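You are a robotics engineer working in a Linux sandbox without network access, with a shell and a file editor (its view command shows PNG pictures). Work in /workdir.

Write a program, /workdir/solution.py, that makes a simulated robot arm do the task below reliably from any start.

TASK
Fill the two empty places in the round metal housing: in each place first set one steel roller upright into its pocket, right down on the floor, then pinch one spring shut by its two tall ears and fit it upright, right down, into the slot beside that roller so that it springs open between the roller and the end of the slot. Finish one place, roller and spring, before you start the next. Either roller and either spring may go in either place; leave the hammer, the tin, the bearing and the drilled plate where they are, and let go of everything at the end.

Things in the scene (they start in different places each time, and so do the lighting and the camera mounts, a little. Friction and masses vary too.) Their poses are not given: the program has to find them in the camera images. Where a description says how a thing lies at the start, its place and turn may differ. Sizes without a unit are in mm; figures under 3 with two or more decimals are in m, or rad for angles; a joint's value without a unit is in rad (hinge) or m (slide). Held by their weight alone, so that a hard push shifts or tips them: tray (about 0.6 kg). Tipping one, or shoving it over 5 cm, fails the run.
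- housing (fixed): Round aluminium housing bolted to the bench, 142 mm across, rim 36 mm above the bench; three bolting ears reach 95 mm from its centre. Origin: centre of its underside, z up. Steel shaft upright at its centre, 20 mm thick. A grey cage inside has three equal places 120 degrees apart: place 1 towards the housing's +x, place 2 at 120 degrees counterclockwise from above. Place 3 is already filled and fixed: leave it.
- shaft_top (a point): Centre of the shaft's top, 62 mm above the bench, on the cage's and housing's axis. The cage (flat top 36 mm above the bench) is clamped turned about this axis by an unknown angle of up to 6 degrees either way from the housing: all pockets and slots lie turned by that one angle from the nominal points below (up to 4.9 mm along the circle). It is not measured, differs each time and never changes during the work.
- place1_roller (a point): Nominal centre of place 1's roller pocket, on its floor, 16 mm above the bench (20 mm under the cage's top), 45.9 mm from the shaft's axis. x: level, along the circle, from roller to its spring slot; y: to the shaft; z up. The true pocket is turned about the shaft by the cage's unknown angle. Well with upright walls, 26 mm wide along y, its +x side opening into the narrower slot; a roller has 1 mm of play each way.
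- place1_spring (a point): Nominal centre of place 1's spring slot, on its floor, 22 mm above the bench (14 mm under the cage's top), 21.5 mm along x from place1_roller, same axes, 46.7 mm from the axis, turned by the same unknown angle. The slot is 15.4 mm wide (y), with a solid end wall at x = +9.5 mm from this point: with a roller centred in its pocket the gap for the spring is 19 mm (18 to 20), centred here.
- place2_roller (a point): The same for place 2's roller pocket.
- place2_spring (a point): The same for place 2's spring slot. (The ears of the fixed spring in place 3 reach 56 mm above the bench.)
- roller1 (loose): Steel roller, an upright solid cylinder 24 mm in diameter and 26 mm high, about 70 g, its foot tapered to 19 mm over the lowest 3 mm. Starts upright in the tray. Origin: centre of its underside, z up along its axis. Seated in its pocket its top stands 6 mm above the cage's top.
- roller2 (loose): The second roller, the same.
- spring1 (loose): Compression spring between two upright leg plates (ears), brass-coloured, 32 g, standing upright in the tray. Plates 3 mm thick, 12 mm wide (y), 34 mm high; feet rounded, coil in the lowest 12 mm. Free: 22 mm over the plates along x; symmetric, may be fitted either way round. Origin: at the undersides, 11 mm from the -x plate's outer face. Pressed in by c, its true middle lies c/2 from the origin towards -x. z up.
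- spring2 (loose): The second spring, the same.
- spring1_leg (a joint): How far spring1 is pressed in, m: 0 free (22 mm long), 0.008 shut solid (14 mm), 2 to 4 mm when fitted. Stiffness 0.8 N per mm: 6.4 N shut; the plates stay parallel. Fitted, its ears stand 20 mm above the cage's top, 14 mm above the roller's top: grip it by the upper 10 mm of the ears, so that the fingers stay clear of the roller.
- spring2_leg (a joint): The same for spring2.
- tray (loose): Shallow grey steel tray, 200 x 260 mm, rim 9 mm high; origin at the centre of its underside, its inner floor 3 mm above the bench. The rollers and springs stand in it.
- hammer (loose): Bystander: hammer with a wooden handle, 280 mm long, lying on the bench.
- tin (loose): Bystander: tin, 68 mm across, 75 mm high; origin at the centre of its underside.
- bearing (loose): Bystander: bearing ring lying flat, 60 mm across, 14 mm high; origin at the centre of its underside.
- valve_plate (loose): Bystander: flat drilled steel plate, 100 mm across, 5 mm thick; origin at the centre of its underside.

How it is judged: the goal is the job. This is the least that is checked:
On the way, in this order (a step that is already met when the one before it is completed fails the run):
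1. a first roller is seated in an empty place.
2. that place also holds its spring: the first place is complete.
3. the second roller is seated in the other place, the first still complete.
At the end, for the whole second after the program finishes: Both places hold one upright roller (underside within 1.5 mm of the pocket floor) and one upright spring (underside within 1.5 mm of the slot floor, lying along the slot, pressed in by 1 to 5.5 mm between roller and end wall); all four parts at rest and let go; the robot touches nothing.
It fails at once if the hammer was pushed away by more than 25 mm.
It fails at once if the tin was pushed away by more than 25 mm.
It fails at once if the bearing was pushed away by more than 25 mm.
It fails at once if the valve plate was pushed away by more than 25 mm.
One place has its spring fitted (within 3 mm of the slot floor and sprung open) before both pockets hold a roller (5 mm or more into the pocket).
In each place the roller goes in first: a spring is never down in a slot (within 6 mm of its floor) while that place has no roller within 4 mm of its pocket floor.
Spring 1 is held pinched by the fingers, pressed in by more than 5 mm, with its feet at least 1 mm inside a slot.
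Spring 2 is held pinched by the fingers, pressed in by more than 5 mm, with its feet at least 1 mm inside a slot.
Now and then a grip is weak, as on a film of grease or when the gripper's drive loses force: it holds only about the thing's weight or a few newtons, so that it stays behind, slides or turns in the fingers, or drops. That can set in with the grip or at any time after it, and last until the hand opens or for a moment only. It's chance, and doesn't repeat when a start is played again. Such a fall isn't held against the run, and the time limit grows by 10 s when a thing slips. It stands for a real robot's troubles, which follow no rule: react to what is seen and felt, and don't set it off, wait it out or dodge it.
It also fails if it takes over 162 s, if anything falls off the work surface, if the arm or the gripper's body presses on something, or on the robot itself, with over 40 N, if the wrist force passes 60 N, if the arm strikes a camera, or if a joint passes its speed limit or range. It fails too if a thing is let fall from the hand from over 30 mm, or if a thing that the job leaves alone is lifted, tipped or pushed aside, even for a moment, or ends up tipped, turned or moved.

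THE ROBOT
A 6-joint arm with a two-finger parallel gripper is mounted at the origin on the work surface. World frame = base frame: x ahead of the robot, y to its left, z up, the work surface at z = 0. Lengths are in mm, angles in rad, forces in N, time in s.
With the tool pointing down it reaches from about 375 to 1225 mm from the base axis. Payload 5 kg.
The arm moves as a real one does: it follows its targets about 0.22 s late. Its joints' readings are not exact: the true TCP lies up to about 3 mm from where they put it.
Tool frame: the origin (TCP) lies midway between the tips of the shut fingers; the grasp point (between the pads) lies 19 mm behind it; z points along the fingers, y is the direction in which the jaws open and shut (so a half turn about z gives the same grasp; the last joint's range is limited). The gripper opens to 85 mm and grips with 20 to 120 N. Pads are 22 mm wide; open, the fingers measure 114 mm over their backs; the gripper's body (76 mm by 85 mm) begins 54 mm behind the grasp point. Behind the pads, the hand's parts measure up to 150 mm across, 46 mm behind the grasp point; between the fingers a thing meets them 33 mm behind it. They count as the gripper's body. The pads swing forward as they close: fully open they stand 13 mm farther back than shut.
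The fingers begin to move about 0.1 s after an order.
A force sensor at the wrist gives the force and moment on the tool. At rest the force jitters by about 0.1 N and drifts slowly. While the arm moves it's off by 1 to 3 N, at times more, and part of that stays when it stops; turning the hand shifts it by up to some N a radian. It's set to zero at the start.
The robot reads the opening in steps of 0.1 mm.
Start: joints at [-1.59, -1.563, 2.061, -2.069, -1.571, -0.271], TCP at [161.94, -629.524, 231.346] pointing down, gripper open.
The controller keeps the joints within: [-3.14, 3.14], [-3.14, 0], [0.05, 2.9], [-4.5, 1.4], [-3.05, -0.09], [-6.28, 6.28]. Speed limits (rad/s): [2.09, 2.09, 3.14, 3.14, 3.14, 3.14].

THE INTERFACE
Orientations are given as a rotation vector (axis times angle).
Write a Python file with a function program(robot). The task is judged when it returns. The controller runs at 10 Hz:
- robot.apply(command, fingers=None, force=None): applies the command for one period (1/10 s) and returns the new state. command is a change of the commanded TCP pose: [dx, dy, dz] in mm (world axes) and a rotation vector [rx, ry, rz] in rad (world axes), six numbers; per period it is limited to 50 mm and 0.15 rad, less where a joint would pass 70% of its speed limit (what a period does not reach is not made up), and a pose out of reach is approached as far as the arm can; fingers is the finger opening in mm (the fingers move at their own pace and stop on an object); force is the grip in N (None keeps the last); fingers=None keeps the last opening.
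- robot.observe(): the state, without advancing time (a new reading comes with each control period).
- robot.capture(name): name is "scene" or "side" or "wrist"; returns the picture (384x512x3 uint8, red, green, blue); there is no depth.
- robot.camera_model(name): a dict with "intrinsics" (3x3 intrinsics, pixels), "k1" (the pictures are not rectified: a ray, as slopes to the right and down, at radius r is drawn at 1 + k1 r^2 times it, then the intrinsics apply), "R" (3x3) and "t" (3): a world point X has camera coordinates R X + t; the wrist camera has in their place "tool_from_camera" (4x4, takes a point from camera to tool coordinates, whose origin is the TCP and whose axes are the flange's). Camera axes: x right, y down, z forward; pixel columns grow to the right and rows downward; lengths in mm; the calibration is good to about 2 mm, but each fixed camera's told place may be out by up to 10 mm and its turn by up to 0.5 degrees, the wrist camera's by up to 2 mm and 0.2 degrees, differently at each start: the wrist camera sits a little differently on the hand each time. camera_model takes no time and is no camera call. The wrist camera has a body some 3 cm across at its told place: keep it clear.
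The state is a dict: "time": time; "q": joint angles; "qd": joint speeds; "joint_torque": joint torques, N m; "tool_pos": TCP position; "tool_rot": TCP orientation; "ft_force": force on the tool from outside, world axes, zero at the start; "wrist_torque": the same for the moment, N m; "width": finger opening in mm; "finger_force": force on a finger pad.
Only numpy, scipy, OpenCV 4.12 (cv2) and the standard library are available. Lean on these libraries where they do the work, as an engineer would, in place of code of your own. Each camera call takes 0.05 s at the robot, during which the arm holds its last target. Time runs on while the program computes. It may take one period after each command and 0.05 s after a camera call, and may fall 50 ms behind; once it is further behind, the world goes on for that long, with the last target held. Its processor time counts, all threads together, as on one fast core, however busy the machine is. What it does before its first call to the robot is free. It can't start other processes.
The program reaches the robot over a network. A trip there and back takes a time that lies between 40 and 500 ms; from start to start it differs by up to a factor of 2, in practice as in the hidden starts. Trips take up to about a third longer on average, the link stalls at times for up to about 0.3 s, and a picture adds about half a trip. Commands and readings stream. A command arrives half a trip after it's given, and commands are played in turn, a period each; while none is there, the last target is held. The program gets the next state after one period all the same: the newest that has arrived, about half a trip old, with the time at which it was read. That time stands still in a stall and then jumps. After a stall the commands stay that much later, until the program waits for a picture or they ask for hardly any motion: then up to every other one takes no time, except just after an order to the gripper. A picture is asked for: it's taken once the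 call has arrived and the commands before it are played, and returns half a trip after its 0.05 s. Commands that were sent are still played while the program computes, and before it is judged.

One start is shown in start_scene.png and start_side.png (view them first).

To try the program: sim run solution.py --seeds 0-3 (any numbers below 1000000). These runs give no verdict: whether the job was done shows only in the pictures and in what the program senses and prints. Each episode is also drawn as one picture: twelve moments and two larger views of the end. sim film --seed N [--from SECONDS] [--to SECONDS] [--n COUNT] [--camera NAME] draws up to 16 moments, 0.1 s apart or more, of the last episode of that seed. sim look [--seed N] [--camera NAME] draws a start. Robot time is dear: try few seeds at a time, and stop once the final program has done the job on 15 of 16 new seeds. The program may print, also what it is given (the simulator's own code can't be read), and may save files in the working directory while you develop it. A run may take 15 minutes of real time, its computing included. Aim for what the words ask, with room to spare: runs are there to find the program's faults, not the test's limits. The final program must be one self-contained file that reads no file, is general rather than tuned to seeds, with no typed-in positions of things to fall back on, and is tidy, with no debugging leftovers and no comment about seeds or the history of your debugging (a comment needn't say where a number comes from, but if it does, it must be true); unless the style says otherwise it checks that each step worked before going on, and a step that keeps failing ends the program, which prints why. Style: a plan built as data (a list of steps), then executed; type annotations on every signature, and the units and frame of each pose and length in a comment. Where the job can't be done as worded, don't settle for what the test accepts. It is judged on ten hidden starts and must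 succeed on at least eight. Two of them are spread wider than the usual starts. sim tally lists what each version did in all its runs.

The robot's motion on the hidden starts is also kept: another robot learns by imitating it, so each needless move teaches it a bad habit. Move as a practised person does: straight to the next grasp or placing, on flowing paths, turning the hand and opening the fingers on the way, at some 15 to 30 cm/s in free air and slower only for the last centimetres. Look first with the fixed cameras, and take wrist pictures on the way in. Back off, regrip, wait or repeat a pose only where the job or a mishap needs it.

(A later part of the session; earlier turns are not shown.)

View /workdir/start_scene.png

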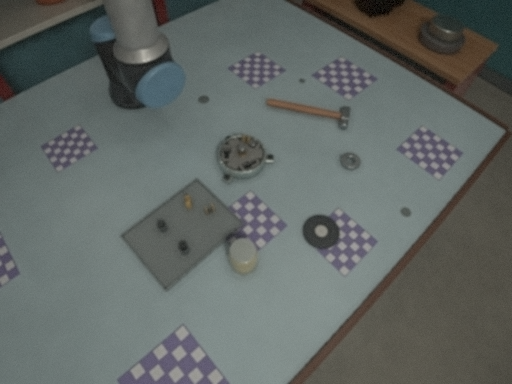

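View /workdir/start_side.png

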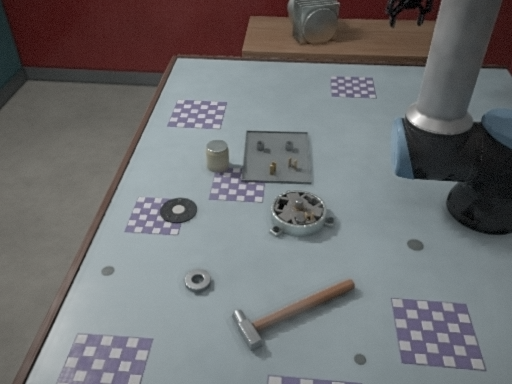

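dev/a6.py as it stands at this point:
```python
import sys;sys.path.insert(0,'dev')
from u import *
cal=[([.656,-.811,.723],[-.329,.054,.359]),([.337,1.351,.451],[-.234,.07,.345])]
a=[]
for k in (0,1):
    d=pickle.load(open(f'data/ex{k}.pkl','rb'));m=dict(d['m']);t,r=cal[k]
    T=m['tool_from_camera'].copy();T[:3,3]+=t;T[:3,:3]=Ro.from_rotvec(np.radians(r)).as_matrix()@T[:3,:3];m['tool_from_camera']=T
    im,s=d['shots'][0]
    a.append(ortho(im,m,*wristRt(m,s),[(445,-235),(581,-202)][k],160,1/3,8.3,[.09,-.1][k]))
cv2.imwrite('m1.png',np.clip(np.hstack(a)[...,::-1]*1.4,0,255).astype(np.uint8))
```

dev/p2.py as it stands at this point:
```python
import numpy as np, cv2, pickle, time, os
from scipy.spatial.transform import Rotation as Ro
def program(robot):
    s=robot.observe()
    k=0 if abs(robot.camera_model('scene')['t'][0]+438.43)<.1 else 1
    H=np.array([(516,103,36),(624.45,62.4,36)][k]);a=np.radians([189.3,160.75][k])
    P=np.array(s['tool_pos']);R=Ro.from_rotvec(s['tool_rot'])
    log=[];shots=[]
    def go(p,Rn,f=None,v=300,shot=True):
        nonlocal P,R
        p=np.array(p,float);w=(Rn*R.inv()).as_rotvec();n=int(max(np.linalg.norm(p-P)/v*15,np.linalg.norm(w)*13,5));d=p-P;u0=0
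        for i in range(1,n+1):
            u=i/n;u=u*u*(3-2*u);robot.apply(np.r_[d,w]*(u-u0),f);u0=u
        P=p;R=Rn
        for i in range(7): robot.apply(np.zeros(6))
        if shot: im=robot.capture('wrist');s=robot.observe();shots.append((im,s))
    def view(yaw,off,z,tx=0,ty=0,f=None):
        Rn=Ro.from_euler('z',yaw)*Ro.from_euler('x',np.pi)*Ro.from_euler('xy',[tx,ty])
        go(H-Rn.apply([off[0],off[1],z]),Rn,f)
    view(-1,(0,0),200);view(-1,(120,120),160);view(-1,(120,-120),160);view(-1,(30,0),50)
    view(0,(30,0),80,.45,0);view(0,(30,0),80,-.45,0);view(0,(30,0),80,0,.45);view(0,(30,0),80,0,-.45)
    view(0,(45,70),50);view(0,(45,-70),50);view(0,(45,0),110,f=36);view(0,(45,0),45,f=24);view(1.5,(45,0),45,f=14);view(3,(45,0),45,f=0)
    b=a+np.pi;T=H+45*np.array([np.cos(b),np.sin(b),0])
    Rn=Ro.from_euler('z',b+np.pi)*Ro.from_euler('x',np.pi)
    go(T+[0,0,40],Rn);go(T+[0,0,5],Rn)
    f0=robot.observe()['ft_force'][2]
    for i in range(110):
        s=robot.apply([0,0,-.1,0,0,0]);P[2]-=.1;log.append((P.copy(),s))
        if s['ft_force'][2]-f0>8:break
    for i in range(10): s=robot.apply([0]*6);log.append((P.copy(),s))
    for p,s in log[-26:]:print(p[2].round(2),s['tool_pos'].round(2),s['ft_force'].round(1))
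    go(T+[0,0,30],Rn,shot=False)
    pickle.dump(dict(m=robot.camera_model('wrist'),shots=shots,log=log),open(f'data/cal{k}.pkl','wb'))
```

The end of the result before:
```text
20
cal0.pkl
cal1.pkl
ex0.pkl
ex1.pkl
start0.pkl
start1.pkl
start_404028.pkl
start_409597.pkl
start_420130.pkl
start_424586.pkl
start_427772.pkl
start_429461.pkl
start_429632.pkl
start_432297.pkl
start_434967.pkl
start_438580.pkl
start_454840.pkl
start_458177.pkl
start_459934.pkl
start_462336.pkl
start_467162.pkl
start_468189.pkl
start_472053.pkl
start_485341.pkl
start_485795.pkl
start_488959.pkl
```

```bash
cd /workdir; cat > dev/part1.py <<'E'
"""Fit a roller and a spring into each of the two empty places of the round housing.

Units are mm, rad, N and s. Frames:
  world  the robot's base frame, z up from the bench;
  tool   origin at the TCP, z along the fingers, y along the jaws, x towards the wrist camera;
  cage   origin on the shaft's axis at the cage's top, z up, x towards place 1.
A "level pose" is [x, y, z, yaw]: a world position and a turn about the vertical.
"""
from __future__ import annotations

from dataclasses import dataclass, replace
from typing import Any, Callable, Sequence

import cv2
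import numpy as np
from scipy.optimize import least_squares
from scipy.spatial.transform import Rotation

cv2.setNumThreads(1)
Array = np.ndarray

# ---------------------------------------------------------------- the things (mm)

CAGE_TOP = 36.0                 # world z
TRAY_FLOOR, TRAY_RIM = 3.0, 9.0  # world z
TRAY_INSIDE = (97.0, 127.0)     # half sizes within the rim, tray frame
THIRD = 2 * np.pi / 3           # rad from one place to the next
ROLLER_RADIUS, ROLLER_HEIGHT = 12.0, 26.0
SPRING_LENGTH, SPRING_SHUT, SPRING_HEIGHT = 22.0, 14.0, 34.0
PLATE_THICKNESS, PLATE_WIDTH = 3.0, 12.0

# Top edges of place 1, cage frame (x, y). Seen from above, the hollow lies left of each line.
WELL = [(32, -22), (58, -22), (58, 1), (52.7, 1), (52.7, 22), (37.3, 22), (37.3, 1), (32, 1), (32, -22)]
CAGE_WALLS = [[(56, -30), (37, -30)], [(36, 28), (56, 28)], [(61, 22), (61, -15)],
              [(-46, -16), (-60, -16), (-60, 16), (-42, 16)]]
BORE_RADIUS, HOUSING_RADIUS = 65.0, 71.0

# Outline of the fully open hand's -y half as the wrist camera sees it, tool frame.
# The hand lies left of each line.
HAND_LINES = [[(9.7, -43.6, -14.45), (9.7, -48.6, -14.4)],
              [(-4.9, -42.25, -15.1), (8.2, -42.7, -13.85)],
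              [(-6.0, -40.75, -40.05), (-7.1, -41.45, -19.0)],
              [(10.5, -52.8, -25.0), (10.7, -53.6, -42.75)],
              [(17.4, -19.85, -84.95), (16.8, -26.1, -77.3)],
              [(6.5, -61.4, -54.43), (6.5, -66.9, -56.27)],
              [(8.3, -10.1, -71.1), (8.3, -14.9, -71.1)]]
FINGERTIP_ROW = 230             # wrist picture: the fingers may hide what lies below this pixel row


class Failure(Exception):
    """A step did not work; the message says why."""


# ---------------------------------------------------------------- geometry

def wrap(angle: float, period: float = 2 * np.pi) -> float:
    """The equivalent angle nearest to zero."""
    return (angle + period / 2) % period - period / 2


def turn(yaw: float) -> Array:
    """Rotation matrix about z."""
    c, s = np.cos(yaw), np.sin(yaw)
    return np.array([[c, -s, 0.0], [s, c, 0.0], [0.0, 0.0, 1.0]])


def placed(points: Array, pose: Sequence[float]) -> Array:
    """Points of a thing's own frame in the world, the thing being at a level pose."""
    return np.asarray(points, float) @ turn(pose[3]).T + np.asarray(pose[:3])


def chords(line: Sequence[Sequence[float]], spacing: float, margin: float = 0.0) -> Array:
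    """Short directed pieces (n, 2, 3) along a polyline, kept `margin` mm from its corners."""
    corners = np.array([(*p, 0.0)[:3] for p in line], float)
    pieces = []
    for a, b in zip(corners, corners[1:]):
        length = np.linalg.norm(b - a)
        along = (b - a) / length
        starts = a + np.outer(np.linspace(margin, length - margin, max(2, int(length / spacing))), along)
        pieces.append(np.stack([starts, starts + 0.1 * along], axis=1))
    return np.concatenate(pieces)


def circle(radius: float, count: int) -> Array:
    """Counterclockwise pieces (n, 2, 3) of a level circle about the origin."""
    angle = np.linspace(0, 2 * np.pi, count, endpoint=False)[:, None] + [0.0, 1e-3]
    return radius * np.stack([np.cos(angle), np.sin(angle), 0 * angle], axis=-1)


def rectangle(half_x: float, half_y: float) -> list[tuple[float, float]]:
    """Closed counterclockwise polyline about the origin."""
    return [(half_x, -half_y), (half_x, half_y), (-half_x, half_y), (-half_x, -half_y), (half_x, -half_y)]


def cage_outline(places: Sequence[int]) -> Array:
    """Top edges of the cage and the bore, with the wells of the given places; cage frame."""
    walls = np.concatenate([chords(line, 2.0, 1.5) for line in CAGE_WALLS])
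    return np.concatenate([walls @ turn(k * THIRD).T for k in range(3)]
                          + [chords(WELL, 2.0, 1.5) @ turn(k * THIRD).T for k in places]
                          + [circle(BORE_RADIUS, 120)])


def spring_plates(length: float) -> Array:
    """Corners (plate, bottom/top, 4, 3) of a spring; origin midway between the tops of its ears."""
    face = np.array(rectangle(PLATE_THICKNESS / 2, PLATE_WIDTH / 2)[:4])
    return np.array([[np.c_[face + [side * (length - PLATE_THICKNESS) / 2, 0], np.full(4, z)]
                      for z in (1 - SPRING_HEIGHT, 0.0)] for side in (-1, 1)])


# ---------------------------------------------------------------- pictures

@dataclass(frozen=True)
class View:
    """A picture and its camera: a point X has the camera coordinates R X + t (mm)."""
    image: Array
    K: Array
    k1: float
    R: Array
    t: Array

    @staticmethod
    def at(image: Array, model: dict, camera_pose: Array) -> View:
        """View of a camera whose 4x4 pose is given in the frame that points will be given in."""
        R = camera_pose[:3, :3].T
        return View(image, model["intrinsics"], model["k1"], R, -R @ camera_pose[:3, 3])

    @property
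    def eye(self) -> Array:
        return -self.R.T @ self.t

    def project(self, points: Array) -> Array:
        """Pixels (..., 2) of points (..., 3)."""
        camera = points @ self.R.T + self.t
        slope = camera[..., :2] / camera[..., 2:]
        slope = slope * (1 + self.k1 * (slope ** 2).sum(-1, keepdims=True))
        return slope * self.K.diagonal()[:2] + self.K[:2, 2]

    def on_level(self, pixel: Array, z: float) -> Array:
        """The point at height z that a pixel shows."""
        slope = cv2.undistortPoints(np.array([[pixel]], float), self.K, np.array([self.k1, 0, 0, 0]))
        ray = self.R.T @ np.append(slope, 1.0)
        return self.eye + ray * (z - self.eye[2]) / ray[2]

    def grey(self) -> Array:
        """Brightness, about 1 on the bench."""
        grey = cv2.GaussianBlur(self.image.astype(np.float32).mean(2), (0, 0), 0.7)
        return grey / np.median(grey[::4, ::4])

    def brass(self) -> Array:
        """Excess of red over blue: about 0.5 on brass, about 0 on steel and on the bench."""
        rgb = cv2.GaussianBlur(self.image.astype(np.float32), (0, 0), 0.7)
        return (rgb[..., 0] - rgb[..., 2]) / np.median(rgb[::4, ::4])


@dataclass(frozen=True)
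class Grid:
    """A level raster at height z: cell [row, column] lies at corner + step * (column, row); world, mm."""
    corner: Array
    shape: tuple[int, int]
    step: float
    z: float

    @staticmethod
    def around(centre: Sequence[float], half: float, step: float, z: float) -> Grid:
        cells = int(half / step)
        return Grid(np.asarray(centre[:2]) - cells * step, (2 * cells + 1,) * 2, step, z)

    def points(self) -> Array:
        rows, columns = np.indices(self.shape)
        return np.dstack([self.corner[0] + self.step * columns, self.corner[1] + self.step * rows,
                          np.full(self.shape, self.z)])

    def draw(self, view: View, channel: Array) -> Array:
        """A channel of the view as seen from straight above."""
        return sample(channel, view.project(self.points()))

    def peaks(self, score: Array, count: int, apart: float) -> list[tuple[Array, tuple[int, int]]]:
        """World points and cells of the highest scores, at least `apart` mm from one another."""
        score, found = score.copy(), []
        for _ in range(count):
            column, row = cv2.minMaxLoc(score)[3]
            found.append((np.append(self.corner + self.step * np.array([column, row]), self.z), (row, column)))
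            cv2.circle(score, (column, row), int(apart / self.step), -np.inf, -1)
        return found


def sample(channel: Array, pixels: Array) -> Array:
    """Values of a channel at pixels (n, m, 2)."""
    return cv2.remap(channel, pixels.astype(np.float32), None, cv2.INTER_LINEAR, borderMode=cv2.BORDER_REPLICATE)


def match_outline(grey: Array, step: float, outline: Array, yaws: Sequence[float]) -> tuple[Array, Array]:
    """Best agreement (-1 to 1), and its yaw, of a level outline centred on each cell of a top view.

    The outline's darker side lies left of its pieces; `step` is the cell size in mm.
    """
    slope = [cv2.Sobel(grey, cv2.CV_32F, *order) / 8 for order in ((1, 0), (0, 1))]
    strength = np.hypot(*slope) + 0.02
    slope = [cv2.GaussianBlur(part / strength, (0, 0), 0.7) for part in slope]
    half = int(np.linalg.norm(outline[:, 0], axis=1).max() / step) + 2
    scores = []
    for yaw in yaws:
        turned = outline @ turn(yaw).T
        along = turned[:, 1] - turned[:, 0]
        along /= np.linalg.norm(along, axis=1, keepdims=True) * len(along)
        cells = np.rint(turned[:, 0, :2] / step).astype(int) + half
        score = np.zeros_like(grey)
        for part, weight in zip(slope, (along[:, 1], -along[:, 0])):
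            kernel = np.zeros((2 * half + 1,) * 2, np.float32)
            np.add.at(kernel, (cells[:, 1], cells[:, 0]), weight)
            score += cv2.filter2D(part, -1, kernel, borderType=cv2.BORDER_CONSTANT)
        scores.append(score)
    return np.max(scores, axis=0), np.asarray(yaws)[np.argmax(scores, axis=0)]


def fit_edges(view: View, channel: Array, model: Callable[[Array], Array], guess: Sequence[float],
              spread: Sequence[float], reaches: Sequence[float], last_row: float = 380.0) -> tuple[Array, float]:
    """Parameters that lay model(parameters), pieces with their darker side on the left, on the picture's edges.

    `spread` is each parameter's expected error, `reaches` how many pixels to search in each round.
    Also returns the share of the pieces in view that ended on an edge.
    """
    guess = np.asarray(guess, float)
    best = guess
    for reach in reaches:
        ends = view.project(model(best))
        start, along = ends[:, 0], ends[:, 1] - ends[:, 0]
        normal = along[:, ::-1] * [-1, 1] / np.linalg.norm(along, axis=1, keepdims=True)
        offsets = np.arange(-reach - 0.75, reach + 0.8, 0.25)
        profile = sample(channel, start[:, None] + offsets[:, None] * normal[:, None])
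        rise = profile[:, 6:] - profile[:, :-6]
        peak = rise.argmax(1)
        in_view = np.all((start > 3) & (start < [channel.shape[1] - 4, last_row]), axis=1)
        used = in_view & (peak > 0) & (peak < rise.shape[1] - 1) & (rise.max(1) > 0.03)
        if used.sum() < 8:
            return best, 0.0
        edge = (start + offsets[3:-3][peak, None] * normal)[used]
        normal, weight = normal[used], np.sqrt(np.minimum(rise.max(1)[used] / 0.12, 1.0))

        def misses(parameters: Array) -> Array:
            miss = ((view.project(model(parameters)[used, 0]) - edge) * normal).sum(1)
            return np.concatenate([weight * miss, 0.3 * (parameters - guess) / spread])

        result = least_squares(misses, best, loss="cauchy", f_scale=0.2 * reach, x_scale=spread, max_nfev=10)
        best = result.x
    return best, float((np.abs(result.fun[:len(edge)] / weight) < 0.8).sum() / in_view.sum())


# ---------------------------------------------------------------- finding things

def calibrate_wrist(image: Array, model: dict) -> Array:
    """The wrist camera's true 4x4 pose in the tool frame, from where it sees the open hand."""
    told = model["tool_from_camera"]
    view = View.at(image, model, told)
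    half = np.concatenate([chords(line, 0.7) for line in HAND_LINES])
    hand = np.concatenate([half, half[:, ::-1] * [1, -1, 1]])
    tips = np.array([0.0, 0.0, -14.0])          # tool frame

    def seen(error: Array) -> Array:
        return (hand - tips) @ Rotation.from_rotvec(error[3:]).as_matrix().T + tips + error[:3]

    error, share = fit_edges(view, view.grey(), seen, np.zeros(6), [2, 2, 2, 0.004, 0.004, 0.004], [12, 6, 3, 1.5])
    if share < 0.5:
        raise Failure("the wrist camera does not show the open fingers")
    undo = np.eye(4)
    undo[:3, :3] = Rotation.from_rotvec(error[3:]).as_matrix().T
    undo[:3, 3] = tips - undo[:3, :3] @ (tips + error[:3])
    return undo @ told


def search_bench(views: Sequence[View], outline: Array, z: float, yaws: Sequence[float], step: float) -> Array:
    """Level pose at which the fixed cameras together best show an outline, within the arm's reach."""
    grid = Grid(np.array([100.0, -750.0]), (int(1400 / step), int(1000 / step)), step, z)
    slack = np.ones((2 * int(9 / step) + 1,) * 2, np.uint8)      # the cameras disagree by some mm
    matches = [match_outline(grid.draw(view, view.grey()), step, outline, yaws) for view in views]
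    (point, _), = grid.peaks(sum(cv2.dilate(score, slack) for score, _ in matches), 1, 0.0)
    near = np.linalg.norm(grid.points() - point, axis=2) < 20.0
    found = [grid.peaks(np.where(near, score, -1), 1, 0.0)[0] for score, _ in matches]
    clearest = int(np.argmax([score[cell] for (score, _), (_, cell) in zip(matches, found)]))
    return np.append(np.mean([point for point, _ in found], axis=0), matches[clearest][1][found[clearest][1]])


def find_tray(views: Sequence[View]) -> Array:
    """Rough level pose of the middle of the tray's rim, from the fixed cameras."""
    outline = np.concatenate([chords(rectangle(103, 133), 4.0), chords(rectangle(93, 123)[::-1], 4.0)])
    return search_bench(views, outline, TRAY_RIM - 3, np.radians(np.arange(-90, 90, 4)), 5.0)


def match_cage(view: View, near: Array, half: float, step: float, yaws: Sequence[float]) -> Array:
    """Level pose, up to a third of a turn, at which the cage best fits within `half` mm of a world point."""
    grid = Grid.around(near, half + HOUSING_RADIUS, step, CAGE_TOP)
    score, yaw = match_outline(grid.draw(view, view.grey()), step, cage_outline(range(3)), yaws)
    (point, cell), = grid.peaks(score, 1, 0.0)
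    return np.append(point, yaw[cell])


def find_cage(views: Sequence[View]) -> Array:
    """Rough level pose of the cage frame from the fixed cameras, the sharpest of which comes first."""
    thirds = np.radians(np.arange(0, 120, 8))
    centre = search_bench(views, cage_outline(range(3)), CAGE_TOP, thirds, 3.0)
    poses = [match_cage(view, centre, 20.0, 1.5, np.radians(np.arange(0, 120, 3))) for view in views]
    yaws = poses[0][3] + THIRD * np.arange(3)
    ears = np.mgrid[39:52:3, 4:22:3, 4:20:4].reshape(3, -1).T @ turn(2 * THIRD).T    # place 3, cage frame
    brass = sum(sample(view.brass(), view.project(np.array([placed(ears, [*pose[:3], yaw]) for yaw in yaws]))).mean(1)
                for view, pose in zip(views, poses))
    return np.append(np.mean(poses, axis=0)[:3], yaws[np.argmax(brass)])


def measure_cage(view: View, rough: Array, empty: Sequence[int]) -> Array:
    """Exact level pose of the cage frame in a wrist picture; `empty` lists the places with open wells."""
    guess = match_cage(view, rough, 30.0, 1.5, rough[3] + np.radians(np.arange(-15, 16, 2.5)))
    outline = cage_outline(empty)
    pose, share = fit_edges(view, view.grey(), lambda p: placed(outline, p), guess, [3, 3, 3, 0.05],
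                            [4, 2, 1.5], FINGERTIP_ROW)
    if share < 0.45:
        raise Failure("the wrist camera does not show the cage")
    return pose


def measure_tray(view: View, rough: Array) -> Array:
    """Exact level pose of the middle of the tray's rim in a wrist picture."""
    outline = chords(rectangle(*TRAY_INSIDE), 3.0, 5.0)
    grid = Grid.around(rough, 200.0, 2.0, TRAY_RIM)
    line = np.concatenate([outline, chords(rectangle(*np.subtract(TRAY_INSIDE, 4))[::-1], 3.0, 5.0)])
    score, yaw = match_outline(grid.draw(view, view.grey()), grid.step, line, rough[3] + np.radians(np.arange(-6, 7)))
    (point, cell), = grid.peaks(score, 1, 0.0)
    pose, share = fit_edges(view, view.grey(), lambda p: placed(outline, p), [*point, yaw[cell]],
                            [3, 3, 2, 0.03], [4, 2, 1.5])
    if share < 0.35:
        raise Failure("the wrist camera does not show the tray")
    return pose


def measure_roller(view: View, near: Array, half: float) -> tuple[Array, float]:
    """Level pose of the top of an upright roller within `half` mm of the world point `near`, and the fit's quality."""
    grid = Grid.around(near, half + ROLLER_RADIUS + 2, 0.7, near[2])
    rim = circle(ROLLER_RADIUS, 72)
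    score, _ = match_outline(grid.draw(view, view.grey()), grid.step, rim, [0.0])
    (point, _), = grid.peaks(np.where(np.linalg.norm(grid.points() - near[:3], axis=2) < half, score, -1), 1, 0.0)
    centre, share = fit_edges(view, view.grey(), lambda p: rim + [*p, near[2]], point[:2], [2, 2], [2.5, 1.5])
    return np.array([*centre, near[2], 0.0]), share


def spring_outline(view: View, plates: Array) -> Callable[[Array], Array]:
    """Maps a spring's corners to the edges of its ears, for poses near that of the corners `plates`."""
    lines = []
    for plate, pixels in enumerate(view.project(plates)):
        lines += [((plate, 1, k), (plate, 1, (k + 1) % 4)) for k in range(4)]
        hull = cv2.convexHull(pixels.reshape(8, 2).astype(np.float32), clockwise=True, returnPoints=False).ravel()
        lines += [((plate, a // 4, a % 4), (plate, b // 4, b % 4))
                  for a, b in zip(hull, np.roll(hull, -1)) if abs(a - b) == 4]
    first, second = (tuple(np.array(ends).T) for ends in zip(*lines))
    shares = np.linspace(0.15, 0.85, 8)[:, None, None] + np.array([0.0, 0.01])[:, None]

    def pieces(corners: Array) -> Array:
        a, b = corners[first][:, None, None], corners[second][:, None, None]
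        return (a + shares * (b - a)).reshape(-1, 2, 3)

    return pieces


def measure_spring(view: View, near: Array, half: float, length: float = SPRING_LENGTH) -> tuple[Array, float]:
    """Level pose of the top of an upright spring within `half` mm of the world point `near`, and the fit's quality."""
    plates, brass = spring_plates(length), view.brass()
    centre = view.project(near[:3])
    scale = view.K[0, 0] / np.linalg.norm(near[:3] - view.eye)      # pixels per mm
    size, play = int(36 * scale), int(half * scale)
    patch = cv2.getRectSubPix(brass, (2 * (size + play) + 1,) * 2, tuple(centre))
    trials = []
    for yaw in np.radians(np.arange(0, 180, 7.5)):
        corners = view.project(placed(plates, [*near[:3], yaw])) - centre + size
        corners = np.rint(16 * corners).astype(np.int32)
        drawing = np.zeros((2 * size + 1,) * 2, np.uint8)
        for faces, shade in ((corners.reshape(2, 8, 2), 120), (corners[:, 1], 250)):
            for face in faces:
                cv2.fillConvexPoly(drawing, cv2.convexHull(face), shade, cv2.LINE_AA, 4)
        _, score, _, shift = cv2.minMaxLoc(cv2.matchTemplate(patch, drawing.astype(np.float32), cv2.TM_CCOEFF_NORMED))
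        trials.append((score, yaw, shift))
    score, yaw, shift = max(trials)
    x, y, z = view.on_level(centre + shift - play, near[2])
    outline = spring_outline(view, placed(plates, [x, y, z, yaw]))
    (x, y, yaw), share = fit_edges(view, -brass, lambda p: outline(placed(plates, [p[0], p[1], z, p[2]])),
                                   [x, y, yaw], [2, 2, 0.2], [2.5, 2, 1.5])
    return np.array([x, y, z, yaw]), min(score, share)


def survey_tray(view: View, tray: Array) -> tuple[list[Array], list[Array]]:
    """Level poses of the tops of the upright rollers and of the upright springs in the tray."""
    floor = tray[2] - TRAY_RIM + TRAY_FLOOR
    grid = Grid.around(tray, 160.0, 1.0, floor + ROLLER_HEIGHT)
    inside = np.all(np.abs((grid.points() - tray[:3]) @ turn(tray[3]))[..., :2] < np.subtract(TRAY_INSIDE, 8), axis=2)
    brass = cv2.GaussianBlur(grid.draw(view, view.brass()), (0, 0), 7.0)
    springs = [measure_spring(view, np.append(point[:2], floor + SPRING_HEIGHT), 18.0)
               for point, _ in grid.peaks(np.where(inside, brass, -1), 2, 33.0)]
    round_, _ = match_outline(grid.draw(view, view.grey()), grid.step, circle(ROLLER_RADIUS, 72), [0.0])
    rollers = [measure_roller(view, point, 3.0) for point, _ in grid.peaks(np.where(inside, round_, -1), 2, 30.0)]
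    return rollers, springs
E
cat > dev/t1.py <<'E'
import sys,glob,time;sys.path.insert(0,'dev')
from part1 import *
import pickle
np.set_printoptions(precision=2,suppress=True,linewidth=170)
def dots(im,v,pts,c=(255,0,0),S=1):
    for p in v.project(pts.reshape(-1,3)): cv2.circle(im,tuple(np.rint((p+.5)*S-.5).astype(int).tolist()),0 if S<2 else 1,c,-1)
if __name__=='__main__':
  a=[]
  for f in sorted(glob.glob('data/start*')):
    d=pickle.load(open(f,'rb'));t0=time.process_time()
    T=calibrate_wrist(d['wrist'],d['wrist_m']);T0=d['wrist_m']['tool_from_camera'];t1=time.process_time()
    vs=[View(d[n],d[n+'_m']['intrinsics'],d[n+'_m']['k1'],d[n+'_m']['R'],d[n+'_m']['t']) for n in('side','scene')]
    tr=find_tray(vs);t2=time.process_time();c=find_cage(vs);t3=time.process_time()
    print(T[:3,3]-T0[:3,3],np.degrees(Rotation.from_matrix(T[:3,:3]@T0[:3,:3].T).as_rotvec()),tr,c,np.diff([t0,t1,t2,t3]))
    im=cv2.resize(d['side'],None,fx=2,fy=2,interpolation=cv2.INTER_CUBIC);dots(im,vs[0],placed(chords(rectangle(100,130),20),tr),S=2);dots(im,vs[0],placed(np.array([[45,-9,0],[45,12,0],[0,0,0]])@turn(2*THIRD).T,c),S=2);dots(im,vs[0],placed(circle(70,12),c),S=2)
    x,y=(vs[0].project((tr+c)[:3]/2)*2).astype(int);a.append(im[y-150:y+190,x-150:x+150])
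  a+=[a[0]*0]*2
  cv2.imwrite('m1.png',np.vstack([np.hstack(a[i:i+6]) for i in range(0,24,6)])[...,::-1])
E
OMP_NUM_THREADS=1 python3 dev/t1.py
```

View /workdir/m1.png

```text
[ 0.33 -0.85  0.54] [-0.16  0.28  0.1 ] [ 430.  -220.     6.     0.1] [509.5 109.5  36.    3.3] [0.04 0.8  1.23]
[0.23 1.43 0.32] [-0.13  0.17  0.27] [ 567.5 -197.5    6.    -0.1] [624.25  60.    36.     2.83] [0.04 0.76 1.25]
[-0.32  0.83  0.29] [0.04 0.32 0.05] [ 465.   -260.      6.      0.03] [585.25  64.5   36.     1.78] [0.03 0.68 1.16]
[ 0.41 -0.08 -0.73] [0.15 0.47 0.11] [ 547.5  -192.5     6.     -0.31] [465.25 132.75  36.     3.25] [0.04 0.77 1.2 ]
[-0.   -0.8   1.03] [-0.02 -0.04  0.11] [ 515.   -270.      6.     -0.03] [620.5   42.    36.     4.66] [0.03 0.78 1.17]
[-1.32 -0.09  0.9 ] [-0.19  0.31  0.07] [ 545.   -177.5     6.      0.17] [517.75  81.    36.     4.19] [0.03 0.66 1.22]
[ 0.32 -0.28  1.27] [-0.02  0.32  0.04] [ 485.   -285.      6.     -0.24] [595.75 154.5   36.     3.67] [0.04 0.82 1.2 ]
[0.59 0.93 0.24] [-0.04 -0.12  0.01] [ 560.   -230.      6.      0.03] [546.25  54.    36.     3.56] [0.05 0.8  1.15]
[-1.    0.1  -1.76] [-0.06  0.3   0.17] [ 555.   -155.      6.     -0.03] [488.5  160.5   36.     3.61] [0.04 0.74 1.12]
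[ 0.93 -0.11 -0.23] [-0.    0.22  0.07] [ 497.5  -125.      6.      0.38] [504.25 188.25  36.     3.61] [0.04 0.81 1.22]
[-0.78 -0.21  0.79] [-0.14  0.22  0.1 ] [ 512.5  -272.5     6.     -0.31] [558.25   2.25  36.     0.42] [0.03 0.79 1.27]
[-2.06  0.5   0.95] [0.06 0.41 0.04] [ 550.  -222.5    6.     0.1] [574.   114.75  36.     5.5 ] [0.03 0.75 1.12]
[-2.06 -0.53 -0.98] [-0.02  0.28  0.  ] [ 590.   -197.5     6.     -0.17] [638.5  160.5   36.     4.87] [0.03 0.7  1.11]
[-0.97 -0.59  1.18] [-0.1   0.44  0.17] [ 607.5  -145.      6.     -0.03] [494.5  153.    36.     5.45] [0.04 0.75 1.15]
[-0.8   0.82  0.3 ] [-0.    0.34  0.19] [ 505.   -215.      6.     -0.38] [536.5   90.75  36.     4.61] [0.04 0.8  1.11]
[ 0.65 -0.62  0.39] [-0.17  0.05  0.11] [ 600.   -252.5     6.     -0.38] [656.5   4.5  36.    2.3] [0.03 0.75 1.22]
[-0.18 -0.6   0.55] [0.02 0.05 0.1 ] [ 415.   -315.      6.     -0.03] [626.5  148.5   36.     1.83] [0.04 0.77 1.22]
[0.56 0.51 0.94] [-0.02  0.16  0.14] [ 550.   -222.5     6.      0.31] [638.5  112.5   36.     5.39] [0.04 0.77 1.18]
[-0.69  1.76  1.09] [-0.12  0.09  0.16] [ 600.   -195.      6.     -0.03] [652.  102.   36.    3.4] [0.04 0.79 1.28]
[-1.07  0.25  0.37] [0.04 0.19 0.13] [ 582.5  -112.5     6.      0.38] [471.25 124.5   36.     3.61] [0.03 0.68 1.11]
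[ 0.33  1.21 -0.94] [-0.14  0.31  0.22] [ 587.5  -120.      6.      0.38] [493.75 141.75  36.     4.14] [0.04 0.71 1.13]
[-1.02 -0.15  0.33] [-0.15  0.44  0.19] [ 492.5  -360.      6.     -0.45] [493.75  93.    36.     0.26] [0.03 0.72 1.16]
```

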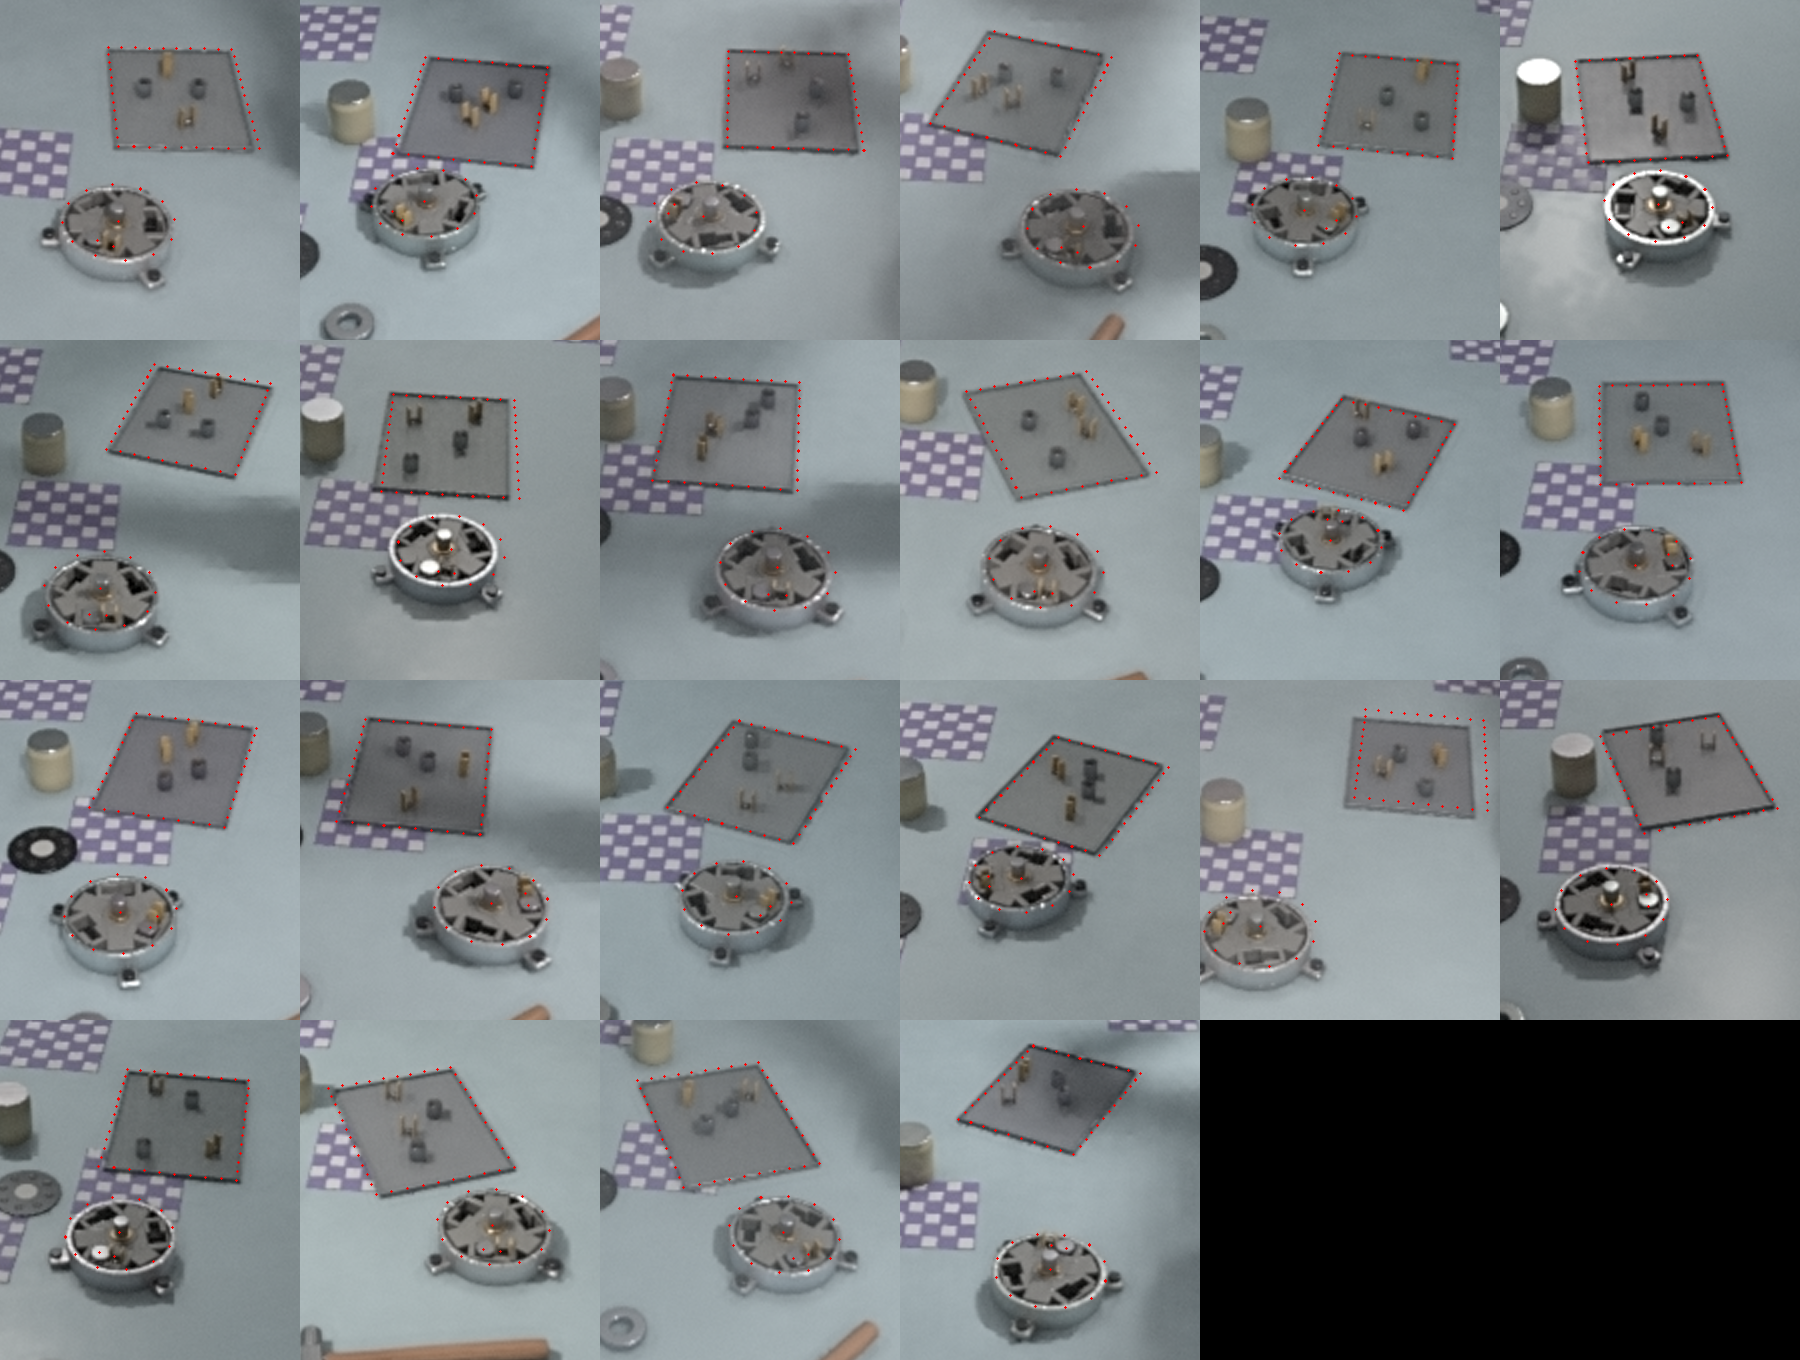

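```bash
cd /workdir; cat > dev/t2.py <<'E'
import sys,glob,time;sys.path.insert(0,'dev')
from t1 import *
import part1
D=[pickle.load(open(f,'rb')) for f in sorted(glob.glob('data/start*'))]
L0=[list(map(list,l)) for l in HAND_LINES]
def wv(im,m,s,T):
    W=np.eye(4);W[:3,:3]=Rotation.from_rotvec(s['tool_rot']).as_matrix();W[:3,3]=s['tool_pos'];return View.at(im,m,W@T)
for sh in (0,.15,.3,-.15,-.3):
    L=np.array(L0);L[6,:,0]+=sh;part1.HAND_LINES=L.tolist();E=[]
    for d in D:
        T=calibrate_wrist(d['wrist'],d['wrist_m']);T0=d['wrist_m']['tool_from_camera']
        E.append(np.r_[T[:3,3]-T0[:3,3],np.degrees(Rotation.from_matrix(T[:3,:3]@T0[:3,:3].T).as_rotvec())])
    print(sh,np.mean(E,0),np.std(E,0))
part1.HAND_LINES=L0
for k in (0,1):
    d=D[k];m=d['wrist_m'];T=calibrate_wrist(d['wrist'],m);e=pickle.load(open(f'data/ex{k}.pkl','rb'))
    r=np.array([[509.5,109.5,36,3.3],[624.25,60,36,2.83]][k])
    for im,s in e['shots'][3:8]+pickle.load(open(f'data/cal{k}.pkl','rb'))['shots'][11:14]:
        t0=time.process_time();p=measure_cage(wv(im,m,s,T),r,[0,1]);print(p[:3],np.degrees(p[3]).round(2),time.process_time()-t0)
    v=wv(e['shots'][0][0],m,e['shots'][0][1],T);t0=time.process_time();tr=measure_tray(v,np.array([[430,-220,6,.1],[567,-197,6,-.1]][k]));print('tray',tr,time.process_time()-t0)
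    ro,sp=survey_tray(v,tr);print(ro,sp,time.process_time()-t0)
    for im,s in e['shots'][1:3]:
        v=wv(im,m,s,T);t0=time.process_time();print([measure_roller(v,p[:3],6) for p,_ in ro],[measure_spring(v,p[:3],6) for p,_ in sp],time.process_time()-t0)
E
OMP_NUM_THREADS=1 python3 dev/t2.py | sed 's/array//g;s/np.float64//g'
```

```text
0 [-0.36  0.16  0.31 -0.05  0.24  0.12] [0.85 0.73 0.78 0.09 0.15 0.07]
0.15 [-0.24  0.16  0.35 -0.04  0.19  0.1 ] [0.82 0.75 0.77 0.09 0.13 0.07]
0.3 [-0.16  0.16  0.39 -0.04  0.16  0.1 ] [0.8  0.74 0.78 0.08 0.13 0.07]
-0.15 [-0.46  0.15  0.27 -0.06  0.28  0.12] [0.86 0.73 0.77 0.09 0.16 0.07]
-0.3 [-0.44  0.13  0.27 -0.07  0.27  0.12] [0.85 0.73 0.78 0.09 0.16 0.08]
[516.68 103.25  34.79] 189.3 0.10201802999999998
[516.54 103.31  35.27] 189.29 0.0965692219999994
[515.7  103.24  35.28] 189.24 0.11018140799999987
[515.55 102.39  34.94] 189.29 0.10712334099999943
[515.57 102.3   35.08] 189.26 0.09966879200000012
[516.49 103.27  35.19] 189.29 0.1033277030000006
[515.69 103.24  35.24] 189.27 0.12878487800000027
[515.41 102.39  34.95] 189.45 0.11983570099999952
tray [ 439.16 -230.27    9.2     0.1 ] 0.1835762049999996
[(([ 405.4 , -237.44,   29.2 ,    0.  ]), 0.4444444444444444), (([ 487.16, -228.84,   29.2 ,    0.  ]), 0.4305555555555556)] [(([ 453.66, -292.05,   37.2 ,    1.61]), 0.8020833333333334), (([ 424.8 , -159.46,   37.2 ,    0.49]), 0.6875)] 0.3572310999999999
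[(([ 404.27, -238.01,   29.2 ,    0.  ]), 0.4166666666666667), (([ 487.05, -228.92,   29.2 ,    0.  ]), 0.3888888888888889)] [(([ 453.32, -292.66,   37.2 ,    1.61]), 0.6979166666666666), (([ 424.26, -159.86,   37.2 ,    0.48]), 0.4583333333333333)] 0.13034497700000003
[(([ 404.8, -238.7,   29.2,    0. ]), 0.4583333333333333), (([ 485.62, -229.26,   29.2 ,    0.  ]), 0.3333333333333333)] [(([ 454.35, -291.56,   37.2 ,    1.61]), 0.65625), (([ 424.33, -158.55,   37.2 ,    0.52]), 0.6979166666666666)] 0.153264053
[624.75  62.73  34.85] 160.72 0.1346242480000006
[624.72  62.63  35.19] 160.63 0.1318416090000003
[624.25  62.57  35.31] 160.68 0.12864996499999926
[624.08  62.18  35.16] 160.68 0.09866394699999947
[624.14  62.09  35.16] 160.68 0.1143491679999995
[624.7   62.72  35.19] 160.62 0.11804693600000071
[624.27  62.58  35.29] 160.71 0.09796410800000022
[624.08  62.21  35.17] 160.69 0.09848306600000001
tray [ 566.81 -198.73    8.71   -0.1 ] 0.16789183300000055
[(([ 601.34, -222.6 ,   28.71,    0.  ]), 0.4722222222222222), (([ 512.12, -238.89,   28.71,    0.  ]), 0.6111111111111112)] [(([ 550.  , -197.67,   36.71,    2.3 ]), 0.7083333333333334), (([ 576.83, -159.07,   36.71,    2.5 ]), 0.6770833333333334)] 0.33362594499999965
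[(([ 602.75, -219.94,   28.71,    0.  ]), 0.3055555555555556), (([ 509.95, -237.57,   28.71,    0.  ]), 0.3888888888888889)] [(([ 550.42, -197.88,   36.71,    2.27]), 0.375), (([ 577.14, -159.51,   36.71,    2.53]), 0.6875)] 0.1140281649999988
[(([ 600.28, -221.39,   28.71,    0.  ]), 0.4027777777777778), (([ 514.6 , -243.4 ,   28.71,    0.  ]), 0.2222222222222222)] [(([ 551.31, -196.86,   36.71,    2.28]), 0.6041666666666666), (([ 577.93, -158.4 ,   36.71,    2.52]), 0.7708333333333334)] 0.11796440700000055
```

```bash
cd /workdir; cat > dev/t3.py <<'E'
import sys,glob,time;sys.path.insert(0,'dev')
from t1 import *
def wv(im,m,s,T):
    W=np.eye(4);W[:3,:3]=Rotation.from_rotvec(s['tool_rot']).as_matrix();W[:3,3]=s['tool_pos'];return View.at(im,m,W@T)
def crop(v,c,pts,h=32,S=5,g=1.5):
    im=cv2.resize(np.clip(v.image*g,0,255).astype(np.uint8),None,fx=S,fy=S,interpolation=cv2.INTER_CUBIC);dots(im,v,pts,S=S)
    return cv2.getRectSubPix(im,(2*h*S,2*h*S),tuple(np.rint(v.project(c[:3])*S)))
if __name__=='__main__':
  rows=[]
  for k in (0,1):
    d=pickle.load(open(f'data/start{k}.pkl','rb'));m=d['wrist_m'];T=calibrate_wrist(d['wrist'],m);e=pickle.load(open(f'data/ex{k}.pkl','rb'))
    v=wv(e['shots'][0][0],m,e['shots'][0][1],T);tr=measure_tray(v,np.array([[430,-220,6,.1],[567,-197,6,-.1]][k]))
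    ro,sp=survey_tray(v,tr);a=[];b=[]
    for im,s in e['shots'][0:3]:
        v=wv(im,m,s,T)
        for p,_ in ro:
            p,q=measure_roller(v,p[:3],6);a.append(crop(v,p,np.r_[placed(circle(12,24),p),placed(circle(12,24),p-[0,0,23,0])]))
        for p,_ in sp:
            p,q=measure_spring(v,p[:3],6);b.append(crop(v,p,placed(spring_plates(22),p)))
    rows+=[np.hstack(a),np.hstack(b)]
  cv2.imwrite('m1.png',np.vstack(rows)[...,::-1])
E
OMP_NUM_THREADS=1 python3 dev/t3.py
```

View /workdir/m1.png

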